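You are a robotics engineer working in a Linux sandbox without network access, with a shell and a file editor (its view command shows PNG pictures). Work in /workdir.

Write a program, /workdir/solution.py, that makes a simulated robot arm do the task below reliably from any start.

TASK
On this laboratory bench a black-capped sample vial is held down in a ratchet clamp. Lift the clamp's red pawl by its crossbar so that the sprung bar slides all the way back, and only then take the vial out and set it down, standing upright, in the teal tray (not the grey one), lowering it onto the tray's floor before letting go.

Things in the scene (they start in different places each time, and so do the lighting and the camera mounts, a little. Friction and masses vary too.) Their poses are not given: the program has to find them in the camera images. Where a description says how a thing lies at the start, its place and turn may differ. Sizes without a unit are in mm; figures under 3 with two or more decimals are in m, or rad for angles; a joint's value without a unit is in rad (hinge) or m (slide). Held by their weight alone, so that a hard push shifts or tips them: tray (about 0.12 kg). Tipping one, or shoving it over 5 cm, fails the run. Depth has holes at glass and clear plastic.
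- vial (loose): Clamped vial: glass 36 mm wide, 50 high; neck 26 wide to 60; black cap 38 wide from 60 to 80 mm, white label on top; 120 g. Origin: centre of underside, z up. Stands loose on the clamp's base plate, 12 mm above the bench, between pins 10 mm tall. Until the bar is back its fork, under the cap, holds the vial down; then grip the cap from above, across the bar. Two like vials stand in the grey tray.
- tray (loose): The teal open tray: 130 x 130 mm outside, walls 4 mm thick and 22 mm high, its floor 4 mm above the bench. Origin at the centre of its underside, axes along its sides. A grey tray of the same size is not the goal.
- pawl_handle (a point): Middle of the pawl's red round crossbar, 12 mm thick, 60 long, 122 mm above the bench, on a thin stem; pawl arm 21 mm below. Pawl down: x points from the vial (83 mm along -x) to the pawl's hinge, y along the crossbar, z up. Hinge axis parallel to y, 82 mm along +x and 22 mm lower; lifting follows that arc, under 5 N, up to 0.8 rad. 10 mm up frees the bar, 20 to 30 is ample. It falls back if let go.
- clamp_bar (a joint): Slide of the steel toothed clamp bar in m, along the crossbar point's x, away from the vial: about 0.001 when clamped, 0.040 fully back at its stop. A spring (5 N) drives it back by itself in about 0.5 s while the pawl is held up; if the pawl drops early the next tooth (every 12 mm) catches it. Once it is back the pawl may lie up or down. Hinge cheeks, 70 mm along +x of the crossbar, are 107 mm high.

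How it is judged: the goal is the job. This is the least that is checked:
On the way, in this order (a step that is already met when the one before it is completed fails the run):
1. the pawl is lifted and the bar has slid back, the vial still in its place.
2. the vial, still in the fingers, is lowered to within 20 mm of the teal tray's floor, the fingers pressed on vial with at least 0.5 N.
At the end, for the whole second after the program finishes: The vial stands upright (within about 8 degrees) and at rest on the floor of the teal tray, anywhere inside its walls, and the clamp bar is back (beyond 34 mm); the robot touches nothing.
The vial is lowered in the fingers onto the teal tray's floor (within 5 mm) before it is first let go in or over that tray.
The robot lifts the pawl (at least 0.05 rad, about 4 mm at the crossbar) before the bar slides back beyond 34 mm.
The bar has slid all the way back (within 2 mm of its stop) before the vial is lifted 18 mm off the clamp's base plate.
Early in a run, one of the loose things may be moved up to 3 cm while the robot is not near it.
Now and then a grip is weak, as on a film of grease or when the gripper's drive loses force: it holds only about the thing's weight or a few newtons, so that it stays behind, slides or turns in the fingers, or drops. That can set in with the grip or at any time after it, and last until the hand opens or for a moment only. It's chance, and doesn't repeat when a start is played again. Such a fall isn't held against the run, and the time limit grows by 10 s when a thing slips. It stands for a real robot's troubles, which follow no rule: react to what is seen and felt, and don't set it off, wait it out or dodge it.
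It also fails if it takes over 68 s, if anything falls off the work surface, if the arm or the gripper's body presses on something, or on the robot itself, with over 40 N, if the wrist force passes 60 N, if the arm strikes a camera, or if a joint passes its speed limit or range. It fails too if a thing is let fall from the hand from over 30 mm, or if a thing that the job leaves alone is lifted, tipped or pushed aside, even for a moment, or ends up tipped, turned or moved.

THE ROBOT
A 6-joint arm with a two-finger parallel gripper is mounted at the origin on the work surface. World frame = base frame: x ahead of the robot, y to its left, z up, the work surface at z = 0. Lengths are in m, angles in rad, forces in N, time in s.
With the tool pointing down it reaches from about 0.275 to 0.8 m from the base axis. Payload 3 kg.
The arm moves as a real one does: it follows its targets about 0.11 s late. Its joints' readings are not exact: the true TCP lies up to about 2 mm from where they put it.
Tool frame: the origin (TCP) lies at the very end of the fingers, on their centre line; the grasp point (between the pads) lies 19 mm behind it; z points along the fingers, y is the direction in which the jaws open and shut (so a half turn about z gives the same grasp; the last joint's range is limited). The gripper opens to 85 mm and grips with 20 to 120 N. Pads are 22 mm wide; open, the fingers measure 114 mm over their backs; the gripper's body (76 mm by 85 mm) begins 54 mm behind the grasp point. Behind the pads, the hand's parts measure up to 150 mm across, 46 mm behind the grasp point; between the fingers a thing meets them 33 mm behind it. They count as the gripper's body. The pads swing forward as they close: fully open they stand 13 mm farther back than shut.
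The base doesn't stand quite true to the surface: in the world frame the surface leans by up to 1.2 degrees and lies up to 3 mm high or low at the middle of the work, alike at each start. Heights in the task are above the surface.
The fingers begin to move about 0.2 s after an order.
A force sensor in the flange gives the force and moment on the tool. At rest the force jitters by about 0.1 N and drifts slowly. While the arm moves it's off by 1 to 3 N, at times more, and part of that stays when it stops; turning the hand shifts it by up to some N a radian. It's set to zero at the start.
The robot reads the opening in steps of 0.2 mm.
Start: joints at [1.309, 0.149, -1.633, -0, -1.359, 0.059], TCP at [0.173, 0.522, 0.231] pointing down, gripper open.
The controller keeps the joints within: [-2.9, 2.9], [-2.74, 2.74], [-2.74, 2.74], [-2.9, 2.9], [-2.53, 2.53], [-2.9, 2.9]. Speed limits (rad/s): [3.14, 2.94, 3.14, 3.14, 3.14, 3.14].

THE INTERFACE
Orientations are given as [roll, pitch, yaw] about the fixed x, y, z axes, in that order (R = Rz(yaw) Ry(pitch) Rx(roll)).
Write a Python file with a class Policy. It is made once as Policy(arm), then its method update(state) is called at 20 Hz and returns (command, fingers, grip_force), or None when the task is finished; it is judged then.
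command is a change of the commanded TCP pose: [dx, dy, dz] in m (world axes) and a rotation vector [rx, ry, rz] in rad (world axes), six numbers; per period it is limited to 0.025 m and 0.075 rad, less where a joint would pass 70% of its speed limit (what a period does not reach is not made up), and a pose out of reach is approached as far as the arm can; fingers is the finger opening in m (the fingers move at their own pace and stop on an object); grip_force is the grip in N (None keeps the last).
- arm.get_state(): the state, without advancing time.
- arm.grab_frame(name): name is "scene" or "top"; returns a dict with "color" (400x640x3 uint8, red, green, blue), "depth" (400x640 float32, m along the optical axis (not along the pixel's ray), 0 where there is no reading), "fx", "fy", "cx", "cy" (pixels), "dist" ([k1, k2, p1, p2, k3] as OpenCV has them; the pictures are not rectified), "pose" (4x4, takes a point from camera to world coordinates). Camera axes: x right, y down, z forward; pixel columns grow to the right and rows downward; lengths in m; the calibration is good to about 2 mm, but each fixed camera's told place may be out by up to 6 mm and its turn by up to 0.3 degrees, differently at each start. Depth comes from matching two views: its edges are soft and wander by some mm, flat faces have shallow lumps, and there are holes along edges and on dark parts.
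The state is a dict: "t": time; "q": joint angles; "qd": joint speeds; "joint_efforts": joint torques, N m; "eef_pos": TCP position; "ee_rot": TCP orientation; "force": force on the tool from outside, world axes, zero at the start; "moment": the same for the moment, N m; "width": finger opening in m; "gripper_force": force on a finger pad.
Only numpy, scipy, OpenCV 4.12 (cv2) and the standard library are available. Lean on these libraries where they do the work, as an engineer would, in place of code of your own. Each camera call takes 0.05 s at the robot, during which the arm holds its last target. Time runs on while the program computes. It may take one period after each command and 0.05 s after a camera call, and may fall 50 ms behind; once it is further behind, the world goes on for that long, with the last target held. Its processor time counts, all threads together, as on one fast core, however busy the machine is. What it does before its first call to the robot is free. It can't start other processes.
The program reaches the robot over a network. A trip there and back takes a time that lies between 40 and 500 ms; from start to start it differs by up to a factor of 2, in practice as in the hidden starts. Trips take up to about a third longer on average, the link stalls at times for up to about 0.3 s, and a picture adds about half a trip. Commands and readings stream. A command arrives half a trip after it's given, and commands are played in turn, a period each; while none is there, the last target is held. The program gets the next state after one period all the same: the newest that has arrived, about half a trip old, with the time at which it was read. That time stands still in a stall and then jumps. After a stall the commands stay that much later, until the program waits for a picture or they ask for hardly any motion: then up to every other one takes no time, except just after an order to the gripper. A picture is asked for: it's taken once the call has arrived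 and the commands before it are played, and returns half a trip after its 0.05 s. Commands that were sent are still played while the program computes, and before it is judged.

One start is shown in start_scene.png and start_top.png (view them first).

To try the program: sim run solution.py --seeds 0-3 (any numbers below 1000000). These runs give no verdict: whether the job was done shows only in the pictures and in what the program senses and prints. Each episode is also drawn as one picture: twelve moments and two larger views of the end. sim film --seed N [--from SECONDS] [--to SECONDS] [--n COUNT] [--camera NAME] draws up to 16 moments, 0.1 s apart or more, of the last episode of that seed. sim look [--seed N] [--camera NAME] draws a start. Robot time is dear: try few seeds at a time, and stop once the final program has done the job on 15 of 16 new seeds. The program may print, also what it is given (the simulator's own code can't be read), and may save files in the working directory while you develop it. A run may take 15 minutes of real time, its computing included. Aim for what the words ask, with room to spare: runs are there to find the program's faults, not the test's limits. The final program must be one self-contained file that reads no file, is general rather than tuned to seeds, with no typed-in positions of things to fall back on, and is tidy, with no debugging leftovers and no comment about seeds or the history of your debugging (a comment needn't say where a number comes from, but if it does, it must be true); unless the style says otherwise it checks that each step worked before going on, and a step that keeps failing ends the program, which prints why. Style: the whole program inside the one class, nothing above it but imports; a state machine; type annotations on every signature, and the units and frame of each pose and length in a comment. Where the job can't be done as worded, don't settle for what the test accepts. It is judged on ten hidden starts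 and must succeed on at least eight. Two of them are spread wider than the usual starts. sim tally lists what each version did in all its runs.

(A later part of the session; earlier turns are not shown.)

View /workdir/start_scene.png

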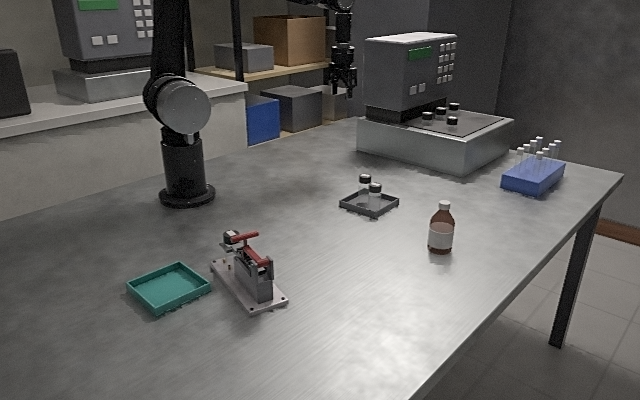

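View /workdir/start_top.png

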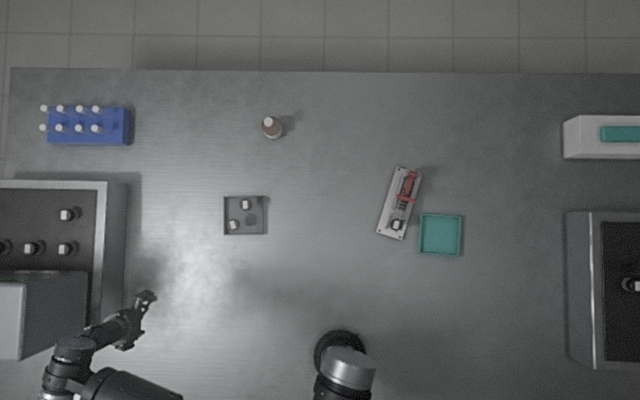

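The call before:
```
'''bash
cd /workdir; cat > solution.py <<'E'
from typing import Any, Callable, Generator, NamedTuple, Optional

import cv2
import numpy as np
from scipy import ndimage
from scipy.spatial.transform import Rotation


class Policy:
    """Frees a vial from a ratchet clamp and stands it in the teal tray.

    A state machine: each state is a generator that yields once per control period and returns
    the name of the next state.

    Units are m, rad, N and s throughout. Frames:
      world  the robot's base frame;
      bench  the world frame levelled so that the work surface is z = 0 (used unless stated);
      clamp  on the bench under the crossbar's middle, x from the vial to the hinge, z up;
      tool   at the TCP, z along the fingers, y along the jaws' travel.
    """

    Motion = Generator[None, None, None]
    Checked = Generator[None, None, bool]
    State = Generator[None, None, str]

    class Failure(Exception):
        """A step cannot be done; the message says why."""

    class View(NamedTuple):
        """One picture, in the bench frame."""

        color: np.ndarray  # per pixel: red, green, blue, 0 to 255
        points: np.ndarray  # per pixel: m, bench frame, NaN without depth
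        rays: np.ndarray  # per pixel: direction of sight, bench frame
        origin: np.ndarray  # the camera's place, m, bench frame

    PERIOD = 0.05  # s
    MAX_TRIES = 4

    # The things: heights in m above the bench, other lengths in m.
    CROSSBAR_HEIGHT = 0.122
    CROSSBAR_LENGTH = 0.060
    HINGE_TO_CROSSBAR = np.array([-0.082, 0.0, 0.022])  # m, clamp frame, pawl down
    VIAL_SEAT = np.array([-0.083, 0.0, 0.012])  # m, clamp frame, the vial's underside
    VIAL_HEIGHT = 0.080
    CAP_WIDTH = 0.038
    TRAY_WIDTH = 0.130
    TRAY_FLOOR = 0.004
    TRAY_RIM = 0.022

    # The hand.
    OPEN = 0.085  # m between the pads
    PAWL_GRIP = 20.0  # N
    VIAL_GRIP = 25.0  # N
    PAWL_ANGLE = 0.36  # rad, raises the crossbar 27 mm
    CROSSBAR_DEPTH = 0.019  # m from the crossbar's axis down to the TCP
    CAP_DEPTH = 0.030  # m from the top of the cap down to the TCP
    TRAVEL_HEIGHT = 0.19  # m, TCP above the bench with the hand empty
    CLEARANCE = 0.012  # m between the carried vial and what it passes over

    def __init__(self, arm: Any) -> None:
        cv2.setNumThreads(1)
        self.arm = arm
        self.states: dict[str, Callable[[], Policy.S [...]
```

```text
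seed 0: ran (40.78 s, 0.09 s of it while the program computed)
  peaks (forces smoothed over 0.04 s; joint_speed as a share of its limit): {'wrist_N': 29.92, 'joint_speed': 0.29}
  printed:
    0.0 grip_pawl w 0.0854 bench [-0.0022 -0.0012  0.0124] vial [ 0.4911 -0.0741  0.012 ] tray [ 0.4822 -0.4133]
    10.7 lift_pawl w 0.0595 bench [-0.0053 -0.0079  0.0124] vial [ 0.4911 -0.0741  0.012 ] tray [ 0.4822 -0.4133]
    14.7 check_bar w 0.0846 bench [-0.0053 -0.0079  0.0124] vial [ 0.4911 -0.0741  0.012 ] tray [ 0.4822 -0.4133]
    18.2 grip_vial w 0.0850 bench [-0.0053 -0.0079  0.0124] vial [ 0.4907 -0.0741  0.012 ] tray [ 0.4844 -0.4293]
    25.5 carry_vial w 0.0372 bench [-0.0053 -0.0079  0.0124] vial [ 0.4907 -0.0741  0.012 ] tray [ 0.4844 -0.4293]
    30.5 lower_vial w 0.0372 bench [-0.0053 -0.0079  0.0124] vial [ 0.4907 -0.0741  0.012 ] tray [ 0.4844 -0.4293]
    35.2 check_vial w 0.0844 bench [-0.0053 -0.0079  0.0124] vial [ 0.4907 -0.0741  0.012 ] tray [ 0.4844 -0.4293]
    Done: the bar is back and the vial stands in the teal tray.
    log 65776
seed 0 drawn, picture: /workdir/pics/film_7_0.png
1 run
 3.01 grip_pawl   446.6   76.2  204.7 |e 56.1 -83.7 -7.1 |F   2.1  -4.9  -0.3 |M -0.14 -0.11 -0.03 | 85.0 85.0  0.0
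 3.21 grip_pawl   482.0   18.9  201.5 |e 48.3 -70.8 -6.7 |F   3.7  -5.3  -0.6 |M -0.18 -0.16 -0.05 | 85.0 85.0  0.0
 3.42 grip_pawl   513.8  -32.3  198.5 |e 37.1 -52.7 -5.8 |F   3.3  -5.8  -0.3 |M -0.20 -0.14 -0.05 | 85.0 85.0  0.0
 3.61 grip_pawl   538.1  -69.8  196.3 |e 25.6 -35.7 -4.8 |F   3.6  -6.0  -2.2 |M -0.24 -0.14 -0.06 | 85.0 85.0  0.0
 3.81 grip_pawl   556.3  -97.3  194.5 |e 11.6 -15.1 -3.5 |F   4.0  -6.9  -1.0 |M -0.24 -0.14 -0.08 | 85.0 85.0  0.0
 4.01 grip_pawl   566.1 -110.4  192.0 |e  1.5 -1.8 -20.7 |F   3.8  -5.8  -0.5 |M -0.22 -0.14 -0.06 | 85.0 85.0  0.0
 4.21 grip_pawl   568.0 -112.3  188.2 |e -1.0  0.3 -48.7 |F   4.0  -6.2   0.9 |M -0.21 -0.14 -0.06 | 85.0 85.0  0.0
 4.41 grip_pawl   568.8 -112.4  157.4 |e -1.8  0.5 -23.4 |F   3.0  -5.5  -0.8 |M -0.22 -0.11 -0.06 | 85.0 85.0  0.0
 4.62 grip_pawl   566.7 -112.1  135.1 |e  0.2  0.2 -1.1 |F   2.7  -6.6  -0.8 |M -0.21 -0.11 -0.05 | 85.0 85.0  0.0
 4.81 grip_pawl   567.3 -112.2  134.8 |e -0.4  0.3 -4.5 |F   3.0  -6.6  -0.3 |M -0.23 -0.12 -0.07 | 85.0 85.0  0.0
 5.02 grip_pawl   567.3 -111.8  133.7 |e -0.5 -0.1 -8.4 |F   3.0  -6.6  -0.5 |M -0.23 -0.10 -0.06 | 85.0 85.0  0.0
 5.21 grip_pawl   567.0 -111.7  128.9 |e -0.3 -0.1 -8.6 |F   3.1  -7.1   0.1 |M -0.24 -0.12 -0.07 | 85.0 85.0  0.0
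 5.40 grip_pawl   566.8 -111.7  123.6 |e -0.2 -0.1 -8.3 |F   3.6  -6.2  -0.6 |M -0.22 -0.15 -0.07 | 85.0 85.0  0.0
 5.61 grip_pawl   566.7 -111.7  118.3 |e -0.2 -0.0 -8.0 |F   3.4  -6.1   0.1 |M -0.22 -0.12 -0.06 | 85.0 85.0  0.0
 5.81 grip_pawl   566.6 -111.7  113.3 |e -0.2  0.0 -8.0 |F   3.6  -5.5  -0.5 |M -0.21 -0.12 -0.05 | 85.0 85.0  0.0
 6.00 grip_pawl   566.5 -111.7  108.5 |e -0.1  0.0 -4.5 |F   4.3  -5.9  -0.0 |M -0.21 -0.14 -0.07 | 85.0 85.0  0.0
 6.22 grip_pawl   566.2 -111.7  104.4 |e  0.1 -0.0 -0.4 |F   4.1  -6.8  -0.5 |M -0.24 -0.16 -0.07 | 85.0 85.0  0.0
 6.42 grip_pawl   566.3 -111.7  104.4 |e  0.1 -0.0 -0.3 |F   4.3  -6.5  -0.5 |M -0.22 -0.15 -0.08 | 76.8 85.0  0.0
 6.61 grip_pawl   566.3 -111.7  104.4 |e  0.1 -0.0 -0.3 |F   4.4  -6.3  -0.6 |M -0.23 -0.15 -0.07 | 73.6 85.0  0.0
 6.82 grip_pawl   566.3 -111.7  104.4 |e  0.1 -0.0 -0.3 |F   4.2  -6.4  -0.6 |M -0.22 -0.15 -0.07 | 70.4 76.4  0.0
 7.01 grip_pawl   566.3 -111.7  104.4 |e  0.1 -0.0 -0.3 |F   4.0  -6.5  -0.3 |M -0.22 -0.15 -0.06 | 67.2 73.7  0.0
 7.21 grip_pawl   566.3 -111.7  104.4 |e  0.1 -0.0 -0.3 |F   3.8  -6.2  -0.4 |M -0.22 -0.15 -0.06 | 64.0 70.5  0.0
 7.40 grip_pawl   566.3 -111.7  104.4 |e  0.1 -0.0 -0.3 |F   4.1  -6.4  -0.5 |M -0.22 -0.15 -0.06 | 60.8 67.3  0.0
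 7.61 grip_pawl   566.3 -111.7  104.4 |e  0.1 -0.0 -0.3 |F   4.3  -6.1  -0.6 |M -0.22 -0.15 -0.08 | 57.6 64.0  0.0
 7.82 grip_pawl   566.0 -112.7  104.5 |e  0.2  0.6 -0.5 |F  -7.4 -12.8   8.2 |M -1.76  2.08 -0.24 | 45.0 60.6  5.9
 8.00 grip_pawl   565.9 -113.0  104.6 |e -0.0  0.3 -0.6 |F -11.4 -12.0  13.3 |M -1.54  2.84 -0.27 | 45.0 59.5 18.9
 8.22 grip_pawl   565.9 -113.0  104.6 |e -0.3 -0.3 -0.6 |F -11.5 -12.3  13.4 |M -1.57  2.85 -0.28 | 45.0 59.5 18.9
 8.41 grip_pawl   565.9 -113.0  104.6 |e -0.6 -0.9 -0.6 |F -11.5 -12.3  13.3 |M -1.57  2.85 -0.27 | 45.0 59.5 18.9
 8.61 grip_pawl   565.9 -113.0  104.5 |e -0.8 -1.5 -0.5 |F  -7.5 -13.2  15.7 |M -1.71  2.13 -0.32 | 45.0 59.5 19.1
 8.81 grip_pawl   565.9 -113.0  104.5 |e -1.1 -2.1 -0.5 |F  -7.5 -13.5  15.5 |M -1.76  2.14 -0.41 | 45.0 59.5 19.1
 9.01 grip_pawl   565.9 -113.0  104.5 |e -1.4 -2.7 -0.5 |F  -7.8 -13.6  15.5 |M -1.79  2.17 -0.51 | 45.0 59.5 19.1
 9.21 grip_pawl   565.8 -113.0  104.4 |e -1.6 -3.3 -0.3 |F  -4.1 -15.4  17.8 |M -2.08  1.48 -0.57 | 45.0 59.5 19.3
 9.41 grip_pawl   565.8 -113.0  104.4 |e -1.8 -3.9 -0.3 |F  -4.1 -15.3  18.0 |M -2.10  1.49 -0.67 | 45.0 59.5 19.3
 9.61 grip_pawl   565.8 -113.0  104.4 |e -2.1 -4.6 -0.3 |F  -4.0 -15.8  17.9 |M -2.14  1.50 -0.78 | 45.0 59.5 19.3
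 9.81 grip_pawl   565.6 -113.2  104.3 |e -2.2 -4.8 -0.2 |F  -0.0 -10.8  20.5 |M -1.09  0.74 -0.70 | 45.0 59.5 19.6
10.01 grip_pawl   565.6 -113.3  104.3 |e -2.3 -4.9 -0.2 |F   0.1  -8.2  20.6 |M -0.58  0.71 -0.72 | 45.0 59.5 19.6
10.21 grip_pawl   565.6 -113.3  104.3 |e -2.3 -4.9 -0.2 |F   0.2  -6.7  20.3 |M -0.32  0.70 -0.73 | 45.0 59.5 19.6
10.40 grip_pawl   565.6 -113.4  104.3 |e -2.3 -5.0 -0.2 |F   0.1  -6.0  20.5 |M -0.19  0.70 -0.73 | 45.0 59.5 19.6
10.61 grip_pawl   565.6 -113.4  104.3 |e -2.3 -5.0 -0.2 |F   0.1  -5.7  20.3 |M -0.12  0.68 -0.75 | 45.0 59.5 19.6
10.81 lift_pawl   565.6 -113.4  104.3 |e -1.5 -5.4  2.6 |F   0.2  -5.3  20.7 |M -0.05  0.68 -0.75 | 45.0 59.5 19.6
11.00 lift_pawl   565.6 -113.4  104.3 |e  0.9 -6.5  9.7 |F   0.5  -4.6  20.2 |M  0.06  0.67 -0.73 | 45.0 59.5 19.6
11.22 lift_pawl   565.5 -113.6  104.8 |e  4.8 -8.1 17.7 |F   7.9  -4.2   0.9 |M  0.11 -0.96 -0.61 | 45.0 59.5 21.1
11.41 lift_pawl   567.0 -114.4  110.5 |e  7.0 -9.0 18.4 |F   9.2  -1.3 -10.1 |M  0.82 -1.03 -0.49 | 45.0 59.3 23.7
11.62 lift_pawl   570.9 -116.0  120.0 |e  4.6 -8.1 11.2 |F   4.4  -0.5  -3.0 |M  0.91 -0.20 -0.21 | 45.0 59.3 24.2
11.82 lift_pawl   574.0 -117.3  126.0 |e  1.5 -6.8  5.2 |F   4.9  -1.2  -3.6 |M  0.73 -0.11 -0.15 | 45.0 59.3 24.2
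12.02 lift_pawl   574.6 -117.6  127.0 |e  1.0 -6.5  4.2 |F   5.9  -1.1  -4.2 |M  0.72 -0.20 -0.13 | 45.0 59.3 24.2
12.21 lift_pawl   574.6 -117.6  127.0 |e  1.0 -6.5  4.2 |F   5.6  -1.1  -4.0 |M  0.73 -0.23 -0.13 | 45.0 59.3 24.2
12.41 lift_pawl   574.6 -117.6  127.0 |e  1.0 -6.5  4.2 |F   5.7  -1.1  -4.3 |M  0.71 -0.22 -0.13 | 45.0 59.3 24.2
12.61 lift_pawl   574.6 -117.6  127.0 |e  1.0 -6.5  4.2 |F   5.9  -1.3  -4.1 |M  0.71 -0.23 -0.12 | 45.0 59.3 24.2
12.82 lift_pawl   574.6 -117.6  127.0 |e  1.0 -6.5  4.2 |F   5.9  -1.1  -4.4 |M  0.71 -0.22 -0.13 | 45.0 59.3 24.2
13.02 lift_pawl   574.6 -117.6  127.0 |e  1.0 -6.5  4.2 |F   6.2  -1.0  -4.1 |M  0.72 -0.23 -0.12 | 45.0 59.3 24.2
13.22 lift_pawl   574.6 -117.6  127.0 |e  0.7 -6.4  3.8 |F   5.9  -1.1  -4.1 |M  0.73 -0.22 -0.13 | 45.0 59.3 24.2
13.42 lift_pawl   574.6 -117.6  127.0 |e -1.6 -5.3  0.2 |F   5.8  -1.1  -4.1 |M  0.71 -0.23 -0.13 | 45.0 59.3 24.2
13.62 lift_pawl   574.6 -117.6  127.0 |e -4.9 -3.8 -5.7 |F   6.0  -1.0  -4.1 |M  0.73 -0.23 -0.13 | 45.0 59.3 24.2
13.81 lift_pawl   572.2 -116.9  122.8 |e -5.3 -3.1 -7.7 |F   4.7  12.1   3.9 |M  3.29 -0.51  0.13 | 45.0 59.3 24.8
14.02 lift_pawl   568.8 -115.7  115.3 |e -3.4 -3.7 -4.3 |F   6.6  18.8   5.0 |M  4.26 -0.81  0.08 | 45.0 59.3 25.1
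14.21 lift_pawl   566.9 -115.0  110.2 |e -1.7 -4.3  0.3 |F   8.7  21.5   4.5 |M  4.72 -1.18  0.02 | 85.0 59.3 25.0
14.42 lift_pawl   566.3 -114.8  108.2 |e -1.1 -4.5  2.3 |F   9.6  22.7   4.3 |M  4.89 -1.33  0.04 | 85.0 59.3 25.0
14.62 lift_pawl   565.9 -115.4  107.8 |e -0.7 -3.9  2.7 |F   3.5  -7.4  -0.7 |M -0.28 -0.12 -0.07 | 85.0 73.3  0.0
14.82 check_bar   565.7 -115.4  108.3 |e -0.2 -4.0 13.9 |F   3.7  -6.7  -0.6 |M -0.23 -0.14 -0.06 | 85.0 85.0  0.0
15.01 check_bar   566.0 -117.7  111.7 |e  0.2 -2.0 49.4 |F   3.7  -6.3  -0.9 |M -0.22 -0.16 -0.05 | 85.0 85.0  0.0
15.22 check_bar   562.8 -118.7  138.7 |e  3.9 -1.3 50.9 |F   3.8  -6.4  -1.8 |M -0.23 -0.13 -0.07 | 85.0 85.0  0.0
15.41 check_bar   565.1 -119.3  176.6 |e -4.0  7.7 14.6 |F   3.3  -6.8   0.1 |M -0.24 -0.11 -0.06 | 85.0 85.0  0.0
15.61 check_bar   566.0 -119.5  191.5 |e -28.0 43.1  0.4 |F   4.4  -6.4  -0.7 |M -0.22 -0.16 -0.07 | 85.0 85.0  0.0
15.82 check_bar   549.6  -99.7  193.0 |e -48.2 78.7 -0.0 |F   4.1  -7.0  -0.5 |M -0.26 -0.16 -0.06 | 85.0 85.0  0.0
16.01 check_bar   520.4  -55.6  194.0 |e -61.2 98.5  0.3 |F   3.8  -5.6   0.7 |M -0.21 -0.17 -0.05 | 85.0 85.0  0.0
16.21 check_bar   481.1    4.4  195.7 |e -60.7 97.2 -0.2 |F   3.9  -5.4  -1.0 |M -0.17 -0.13 -0.04 | 85.0 85.0  0.0
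16.40 check_bar   443.5   64.3  197.5 |e -50.3 78.5 -1.2 |F   2.4  -4.4  -0.2 |M -0.13 -0.12 -0.05 | 85.0 85.0  0.0
16.61 check_bar   411.7  116.1  199.1 |e -28.1 41.4 -2.4 |F   3.3  -2.5  -0.8 |M -0.08 -0.10 -0.03 | 85.0 85.0  0.0
16.81 check_bar   393.4  144.5  199.5 |e -9.9 13.0 -2.9 |F   3.3  -1.9   0.0 |M -0.07 -0.11 -0.04 | 85.0 85.0  0.0
17.02 check_bar   385.5  156.0  198.5 |e -2.0  1.5 -1.9 |F   3.2  -2.5  -0.0 |M -0.08 -0.10 -0.02 | 85.0 85.0  0.0
17.21 check_bar   384.5  157.0  198.0 |e -1.0  0.6 -1.4 |F   3.4  -2.2  -0.3 |M -0.09 -0.11 -0.04 | 85.0 85.0  0.0
17.41 check_bar   384.0  157.5  197.8 |e -0.5  0.1 -1.1 |F   3.7  -3.1  -0.6 |M -0.10 -0.12 -0.02 | 85.0 85.0  0.0
17.61 check_bar   383.8  157.7  197.7 |e -0.3 -0.2 -1.0 |F   2.7  -3.1  -1.0 |M -0.14 -0.10 -0.03 | 85.0 85.0  0.0
17.81 check_bar   383.7  157.8  197.7 |e -0.2 -0.3 -1.0 |F   2.7  -3.1  -1.2 |M -0.12 -0.12 -0.01 | 85.0 85.0  0.0
18.02 check_bar   383.7  157.8  197.6 |e -0.2 -0.3 -1.0 |F   2.6  -3.1  -1.2 |M -0.12 -0.12 -0.03 | 85.0 85.0  0.0
18.73 grip_vial   383.7  157.8  197.6 |e  2.0 -5.2 -1.1 |F   2.8  -3.1  -1.0 |M -0.12 -0.11 -0.02 | 85.0 85.0  0.0
18.93 grip_vial   383.7  157.8  197.6 |e 18.0 -41.9 -1.7 |F   2.7  -3.2  -1.0 |M -0.11 -0.11 -0.03 | 85.0 85.0  0.0
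19.12 grip_vial   390.9  138.0  195.8 |e 37.8 -83.8 -0.8 |F   2.2  -2.5   0.2 |M -0.05 -0.10 -0.03 | 85.0 85.0  0.0
19.32 grip_vial   410.2   86.4  192.2 |e 47.9 -99.4  1.7 |F   3.4  -3.4  -1.1 |M -0.10 -0.13 -0.03 | 85.0 85.0  0.0
19.52 grip_vial   436.8   25.7  191.6 |e 43.7 -90.1  1.5 |F   4.2  -4.4   0.6 |M -0.16 -0.16 -0.05 | 85.0 85.0  0.0
19.72 grip_vial   463.8  -33.0  190.4 |e 25.1 -50.6  2.3 |F   3.1  -6.1  -0.5 |M -0.23 -0.16 -0.05 | 85.0 85.0  0.0
19.92 grip_vial   480.5  -70.5  189.3 |e  8.0 -12.8 -16.7 |F   3.9  -7.5  -0.4 |M -0.27 -0.17 -0.06 | 85.0 85.0  0.0
20.12 grip_vial   488.9  -80.8  187.7 |e -1.2 -2.2 -58.0 |F   3.3  -6.2   0.5 |M -0.21 -0.11 -0.06 | 85.0 85.0  0.0
20.32 grip_vial   490.9  -81.7  154.2 |e -3.8 -1.0 -53.2 |F   4.0  -6.2  -0.3 |M -0.20 -0.12 -0.08 | 85.0 85.0  0.0
20.52 grip_vial   489.4  -81.6  115.7 |e -2.2 -1.1 -15.9 |F   2.9  -6.6  -0.4 |M -0.22 -0.13 -0.07 | 85.0 85.0  0.0
20.72 grip_vial   488.0  -81.5  101.3 |e -0.8 -1.2 -1.6 |F   3.9  -6.1  -0.5 |M -0.22 -0.14 -0.07 | 85.0 85.0  0.0
20.93 grip_vial   488.0  -82.1  100.9 |e -0.8 -0.7 -1.2 |F   3.1  -6.0  -0.8 |M -0.21 -0.12 -0.05 | 85.0 85.0  0.0
21.12 grip_vial   487.4  -82.8  100.5 |e -0.3  0.0 -3.8 |F   3.4  -6.3  -0.1 |M -0.21 -0.13 -0.06 | 85.0 85.0  0.0
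21.32 grip_vial   487.5  -82.8  100.2 |e -0.5  0.1 -9.5 |F   3.0  -5.4  -0.0 |M -0.20 -0.11 -0.06 | 85.0 85.0  0.0
21.52 grip_vial   487.2  -82.8   94.6 |e -0.4  0.2 -9.9 |F   3.8  -6.3  -0.6 |M -0.22 -0.14 -0.06 | 85.0 85.0  0.0
21.72 grip_vial   486.9  -82.8   88.3 |e -0.2  0.2 -9.5 |F   3.9  -6.5  -0.2 |M -0.23 -0.13 -0.07 | 85.0 85.0  0.0
21.93 grip_vial   486.9  -82.8   82.1 |e -0.2  0.2 -9.3 |F   3.8  -6.2   0.9 |M -0.22 -0.14 -0.07 | 85.0 85.0  0.0
22.12 grip_vial   486.7  -82.8   76.1 |e -0.2  0.3 -9.3 |F   3.9  -6.6  -0.3 |M -0.23 -0.14 -0.06 | 85.0 85.0  0.0
22.32 grip_vial   486.6  -82.8   70.3 |e -0.1  0.3 -5.6 |F   4.0  -6.0   0.2 |M -0.22 -0.14 -0.06 | 85.0 85.0  0.0
22.52 grip_vial   486.4  -82.8   65.4 |e  0.1  0.3 -0.6 |F   3.8  -5.7  -0.1 |M -0.21 -0.14 -0.07 | 85.0 85.0  0.0
22.73 grip_vial   486.4  -82.8   65.1 |e  0.1  0.3 -0.4 |F   3.9  -6.8  -0.7 |M -0.23 -0.15 -0.06 | 55.6 85.0  0.0
22.93 grip_vial   486.4  -82.8   65.1 |e  0.1  0.3 -0.4 |F   4.2  -6.5  -0.2 |M -0.23 -0.16 -0.06 | 52.4 85.0  0.0
23.12 grip_vial   486.4  -82.8   65.1 |e  0.1  0.3 -0.4 |F   3.8  -6.9  -0.0 |M -0.23 -0.15 -0.06 | 49.2 64.5  0.0
23.32 grip_vial   486.4  -82.8   65.1 |e  0.1  0.3 -0.4 |F   4.0  -6.6  -0.2 |M -0.23 -0.15 -0.07 | 46.0 52.5  0.0
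23.52 grip_vial   486.4  -82.8   65.1 |e  0.1  0.3 -0.4 |F   3.9  -6.6  -0.1 |M -0.24 -0.14 -0.07 | 42.8 48.9  0.0
23.72 grip_vial   486.4  -82.8   65.1 |e  0.1  0.3 -0.4 |F   3.6  -6.8  -0.0 |M -0.24 -0.14 -0.07 | 39.6 45.9  0.0
23.92 grip_vial   486.4  -82.8   65.1 |e  0.1  0.3 -0.4 |F   3.7  -6.6  -0.4 |M -0.19 -0.14 -0.06 | 36.4 42.8  0.1
24.06 grip_vial   486.4  -82.8   65.1 |e  0.1  0.3 -0.4 |F   4.4  -5.9   0.0 |M -0.04 -0.23 -0.07 | 23.0 40.5  0.5
24.32 grip_vial   486.6  -82.7   65.2 |e  0.0  0.4 -0.5 |F   6.4  -2.2   8.8 |M  0.82 -0.59 -0.10 | 23.0 37.2 24.4
24.52 grip_vial   486.6  -82.7   65.2 |e  0.1  0.6 -0.5 |F   6.3  -2.2   8.9 |M  0.82 -0.60 -0.10 | 23.0 37.2 24.4
24.73 grip_vial   486.6  -82.7   65.2 |e  0.3  0.9 -0.5 |F   6.0  -2.0   8.7 |M  0.81 -0.60 -0.10 | 23.0 37.2 24.4
24.92 grip_vial   486.6  -82.7   65.2 |e  0.4  1.1 -0.5 |F   6.3  -2.2   8.7 |M  0.82 -0.60 -0.10 | 23.0 37.2 24.4
25.12 grip_vial   486.6  -82.3   65.2 |e  0.4  0.8 -0.4 |F   4.8  -6.9   6.4 |M -0.20 -0.22 -0.09 | 23.0 37.2 24.2
25.32 grip_vial   486.6  -82.1   65.2 |e  0.4  0.6 -0.4 |F   3.9  -7.7   5.7 |M -0.57 -0.05 -0.06 | 23.0 37.2 24.3
25.52 carry_vial  486.6  -82.1   65.2 |e  0.3  0.5  0.1 |F   4.0  -7.7   5.4 |M -0.56 -0.07 -0.06 | 23.0 37.2 24.3
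25.73 carry_vial  486.6  -82.1   65.2 |e  0.5  0.4  9.9 |F   3.9  -8.1   5.8 |M -0.57 -0.05 -0.06 | 23.0 37.2 24.3
25.92 carry_vial  486.3  -82.0   65.4 |e  1.1  0.3 21.5 |F   5.2  -6.6  -1.8 |M -0.24 -0.33 -0.06 | 23.0 37.2 25.1
26.12 carry_vial  484.6  -81.8   78.2 |e  2.8 -0.4 10.6 |F   3.5  -6.4  -2.2 |M -0.17 -0.03 -0.08 | 23.0 37.2 25.3
26.32 carry_vial  486.8  -82.0   88.2 |e  0.5 -3.7  0.5 |F   3.3  -6.8  -2.0 |M -0.24 -0.12 -0.07 | 23.0 37.2 25.3
26.52 carry_vial  487.3  -82.1   89.1 |e -0.1 -10.7 -0.4 |F   3.0  -6.5  -2.1 |M -0.23 -0.12 -0.07 | 23.0 37.2 25.3
26.72 carry_vial  488.3  -85.2   90.4 |e -1.4 -17.8 -1.8 |F   3.5  -6.2  -2.2 |M -0.21 -0.13 -0.06 | 23.0 37.2 25.3
26.92 carry_vial  488.6  -96.0   92.0 |e -1.8 -20.5 -3.5 |F   3.7  -6.0  -2.0 |M -0.22 -0.14 -0.07 | 23.0 37.2 25.3
26.92 carry_vial  488.6  -96.0   92.0 |e -2.1 -36.7 -3.6 |F   3.7  -6.0  -2.0 |M -0.22 -0.14 -0.07 | 23.0 37.2 25.3
27.32 carry_vial  486.3 -110.8   89.0 |e -0.2 -40.7 -0.8 |F   0.4  -4.0  -2.2 |M  0.12  0.65 -0.05 | 23.0 37.2 25.3
27.52 carry_vial  486.9 -124.9   89.1 |e -1.2 -47.5 -1.1 |F   4.0  -5.4  -1.2 |M -0.20 -0.12 -0.06 | 23.0 37.2 25.3
27.72 carry_vial  487.2 -142.8   89.0 |e -1.9 -52.3 -1.2 |F   3.7  -5.8  -2.1 |M -0.22 -0.13 -0.06 | 23.0 37.2 25.3
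27.92 carry_vial  486.3 -163.2   88.7 |e -1.4 -55.8 -1.0 |F   3.7  -6.7  -1.9 |M -0.22 -0.12 -0.05 | 23.0 37.2 25.3
28.12 carry_vial  485.8 -185.2   88.5 |e -1.3 -58.5 -1.1 |F   3.0  -5.6  -1.6 |M -0.20 -0.12 -0.06 | 23.0 37.2 25.3
28.32 carry_vial  485.3 -209.7   88.3 |e -1.3 -59.1 -1.1 |F   3.9  -6.2  -0.9 |M -0.21 -0.15 -0.06 | 23.0 37.2 25.3
28.42 carry_vial  485.0 -220.8   88.2 |e -1.5 -72.8 -1.2 |F   2.6  -6.1  -1.3 |M -0.22 -0.13 -0.07 | 23.0 37.2 25.3
28.72 carry_vial  484.3 -258.1   87.9 |e -1.2 -59.7 -1.0 |F   4.6  -5.9  -2.0 |M -0.22 -0.16 -0.06 | 23.0 37.2 25.3
28.92 carry_vial  483.8 -278.0   87.7 |e -1.1 -62.9 -1.0 |F   4.0  -5.9  -2.0 |M -0.18 -0.14 -0.07 | 23.0 37.2 25.3
29.12 carry_vial  483.7 -302.5   87.7 |e -1.4 -59.7 -1.1 |F   4.1  -5.9  -1.0 |M -0.20 -0.13 -0.07 | 23.0 37.2 25.3
29.32 carry_vial  483.0 -326.4   87.3 |e -1.1 -55.2 -1.0 |F   3.4  -6.0  -1.1 |M -0.20 -0.14 -0.06 | 23.0 37.2 25.3
29.52 carry_vial  482.7 -348.7   87.1 |e -1.1 -49.8 -0.9 |F   2.6  -5.0  -1.4 |M -0.21 -0.12 -0.07 | 23.0 37.2 25.3
29.73 carry_vial  482.2 -370.4   87.0 |e -0.8 -42.2 -0.9 |F   3.4  -5.5  -1.8 |M -0.21 -0.14 -0.07 | 23.0 37.2 25.3
29.92 carry_vial  481.9 -387.9   86.8 |e -0.7 -35.8 -0.8 |F   3.9  -5.8  -2.0 |M -0.23 -0.13 -0.07 | 23.0 37.2 25.3
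30.12 carry_vial  481.7 -404.3   86.7 |e -0.6 -27.3 -0.7 |F   3.4  -5.5  -1.1 |M -0.21 -0.14 -0.07 | 23.0 37.2 25.3
30.15 carry_vial  481.6 -406.1   86.6 |e -0.7 -29.9 -0.7 |F   3.5  -6.0  -1.4 |M -0.22 -0.14 -0.06 | 23.0 37.2 25.3
30.52 lower_vial  481.1 -427.2   86.5 |e -0.1 -9.8 -0.6 |F   3.6  -6.9  -1.5 |M -0.24 -0.15 -0.06 | 23.0 37.2 25.3
30.71 lower_vial  481.0 -433.2   86.5 |e -0.0 -3.8 -0.5 |F   3.5  -6.0  -0.9 |M -0.20 -0.15 -0.06 | 23.0 37.2 25.3
30.92 lower_vial  480.9 -436.5   86.4 |e  0.0 -0.5 -0.5 |F   3.4  -6.6  -1.1 |M -0.23 -0.13 -0.05 | 23.0 37.2 25.3
31.12 lower_vial  480.9 -436.8   86.4 |e -0.0 -0.2 -3.5 |F   3.5  -6.6  -1.6 |M -0.23 -0.13 -0.06 | 23.0 37.2 25.3
31.32 lower_vial  480.8 -436.7   86.1 |e -0.0 -0.2 -6.1 |F   3.7  -6.3  -1.5 |M -0.22 -0.14 -0.07 | 23.0 37.2 25.3
31.52 lower_vial  480.7 -436.6   83.5 |e  0.1 -0.3 -6.6 |F   3.1  -6.0  -1.1 |M -0.21 -0.13 -0.06 | 23.0 37.2 25.3
31.73 lower_vial  482.4 -438.0   81.4 |e -1.7  1.1 -7.5 |F   3.4  -6.4  -1.5 |M -0.22 -0.13 -0.07 | 23.0 37.2 25.3
31.82 lower_vial  482.4 -438.0   79.9 |e -1.7  1.1 -9.0 |F   4.0  -6.4  -0.7 |M -0.22 -0.15 -0.06 | 23.0 37.2 25.3
32.11 lower_vial  481.0 -436.8   74.7 |e -0.3 -0.0 -6.8 |F   3.9  -6.3  -1.4 |M -0.22 -0.15 -0.07 | 23.0 37.2 25.3
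32.33 lower_vial  480.9 -436.8   72.4 |e -0.4 -0.0 -7.4 |F   3.2  -6.4  -1.4 |M -0.22 -0.13 -0.06 | 23.0 37.2 25.3
32.52 lower_vial  480.7 -436.6   69.2 |e -0.2 -0.2 -7.3 |F   3.3  -6.6  -1.9 |M -0.23 -0.13 -0.06 | 23.0 37.2 25.3
32.72 lower_vial  480.7 -436.6   66.3 |e -0.3 -0.2 -7.3 |F   3.6  -6.3  -0.7 |M -0.21 -0.14 -0.07 | 23.0 37.2 25.3
32.92 lower_vial  480.7 -436.5   63.1 |e -0.2 -0.2 -5.2 |F   2.7  -6.8  -1.0 |M -0.23 -0.12 -0.06 | 23.0 37.2 25.3
33.12 lower_vial  480.6 -436.5   60.2 |e -0.2 -0.3 -2.3 |F   3.7  -5.8  -0.7 |M -0.20 -0.14 -0.06 | 23.0 37.2 25.3
33.33 lower_vial  480.5 -436.4   58.4 |e -0.1 -0.4 -0.4 |F   4.2  -6.2  -1.4 |M -0.23 -0.16 -0.08 | 23.0 37.2 25.3
33.52 lower_vial  480.5 -436.4   58.4 |e -0.1 -0.3 -1.2 |F   4.1  -6.1  -1.3 |M -0.21 -0.16 -0.06 | 23.0 37.2 25.3
33.72 lower_vial  480.4 -437.0   58.4 |e  0.1  0.2 -2.0 |F   4.3  -6.2  -1.6 |M -0.22 -0.14 -0.06 | 23.0 37.2 25.3
33.92 lower_vial  480.4 -437.3   57.8 |e  0.0  0.5 -2.3 |F   3.5  -6.9  -0.6 |M -0.23 -0.14 -0.06 | 23.0 37.2 25.3
34.12 lower_vial  479.8 -436.8   56.1 |e  0.6  0.1 -1.3 |F   3.7  -6.5  -1.3 |M -0.22 -0.13 -0.05 | 23.0 37.2 25.3
34.33 lower_vial  480.0 -437.0   55.6 |e  0.3  0.3 -1.7 |F   3.7  -6.4  -1.7 |M -0.23 -0.14 -0.06 | 23.0 37.2 25.3
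34.52 lower_vial  480.2 -437.1   55.2 |e  0.2  0.4  0.0 |F   4.1  -5.9   3.3 |M -0.08 -0.15 -0.07 | 85.0 37.2 25.6
34.73 lower_vial  480.4 -437.3   55.1 |e -0.0  0.6  0.1 |F   4.1  -4.4   8.9 |M  0.12 -0.11 -0.07 | 85.0 37.2 26.0
34.92 lower_vial  480.4 -437.3   55.0 |e -0.0  0.5  0.2 |F   4.3  -6.4   0.9 |M -0.22 -0.17 -0.07 | 85.0 43.2  0.0
35.12 lower_vial  480.4 -437.3   55.0 |e  0.0  0.5  0.2 |F   4.2  -6.2  -0.3 |M -0.21 -0.15 -0.07 | 85.0 73.1  0.0
35.32 check_vial  480.4 -437.3   55.0 |e  0.2  0.4 13.1 |F   4.0  -6.2  -0.3 |M -0.22 -0.14 -0.07 | 85.0 85.0  0.0
35.52 check_vial  479.1 -436.2   55.1 |e  2.4 -1.0 60.4 |F   4.0  -7.2  -0.6 |M -0.26 -0.15 -0.08 | 85.0 85.0  0.0
35.73 check_vial  476.2 -433.9   83.7 |e  6.2 -3.7 83.9 |F   3.9  -6.1  -1.5 |M -0.25 -0.14 -0.05 | 85.0 85.0  0.0
35.92 check_vial  478.6 -435.9  136.9 |e  4.3 -1.9 53.0 |F   3.7  -6.8   0.0 |M -0.25 -0.16 -0.08 | 85.0 85.0  0.0
36.12 check_vial  480.1 -437.2  179.6 |e  1.2  9.1 10.5 |F   3.6  -6.5   0.5 |M -0.23 -0.14 -0.07 | 85.0 85.0  0.0
36.33 check_vial  481.6 -436.7  190.2 |e -5.2 37.2  0.1 |F   3.8  -7.6  -0.5 |M -0.29 -0.15 -0.06 | 85.0 85.0  0.0
36.52 check_vial  477.6 -416.2  191.1 |e -8.8 62.2 -0.2 |F   4.8  -7.3  -0.7 |M -0.25 -0.14 -0.06 | 85.0 85.0  0.0
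36.72 check_vial  471.5 -379.4  191.4 |e -12.6 84.9  0.1 |F   3.7  -7.0  -1.0 |M -0.25 -0.15 -0.04 | 85.0 85.0  0.0
36.92 check_vial  462.8 -327.0  192.1 |e -15.5 102.1  0.2 |F   4.6  -5.7  -0.6 |M -0.23 -0.15 -0.07 | 85.0 85.0  0.0
37.12 check_vial  452.1 -262.4  193.0 |e -17.3 112.7  0.2 |F   4.3  -5.6  -0.7 |M -0.18 -0.18 -0.06 | 85.0 85.0  0.0
37.32 check_vial  440.2 -190.0  194.1 |e -18.0 116.1 -0.1 |F   3.9  -5.7  -0.8 |M -0.19 -0.13 -0.06 | 85.0 85.0  0.0
37.52 check_vial  428.8 -111.6  195.2 |e -18.6 109.1 -0.4 |F   3.7  -5.3  -1.0 |M -0.16 -0.14 -0.05 | 85.0 85.0  0.0
37.72 check_vial  418.2  -40.6  196.3 |e -18.4 100.6 -0.8 |F   3.6  -4.9   0.2 |M -0.16 -0.12 -0.04 | 85.0 85.0  0.0
37.92 check_vial  407.2   27.2  197.3 |e -15.6 82.2 -1.2 |F   3.5  -3.2   0.5 |M -0.09 -0.14 -0.04 | 85.0 85.0  0.0
38.12 check_vial  397.4   84.0  197.8 |e -11.4 58.4 -1.4 |F   3.2  -3.5  -0.1 |M -0.11 -0.13 -0.03 | 85.0 85.0  0.0
38.33 check_vial  386.6  126.2  197.6 |e -2.9 30.7 -0.9 |F   4.4  -2.3   0.5 |M -0.08 -0.13 -0.02 | 85.0 85.0  0.0
38.52 check_vial  382.6  150.2  198.0 |e  0.9  7.3 -1.3 |F   3.6  -1.6  -0.1 |M -0.05 -0.13 -0.04 | 85.0 85.0  0.0
38.72 check_vial  382.5  156.8  197.3 |e  1.0  0.7 -0.7 |F   3.4  -1.8  -0.2 |M -0.07 -0.12 -0.03 | 85.0 85.0  0.0
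38.92 check_vial  382.8  157.2  197.1 |e  0.7  0.4 -0.5 |F   3.6  -2.3  -0.5 |M -0.09 -0.14 -0.04 | 85.0 85.0  0.0
film_7_0.png
```

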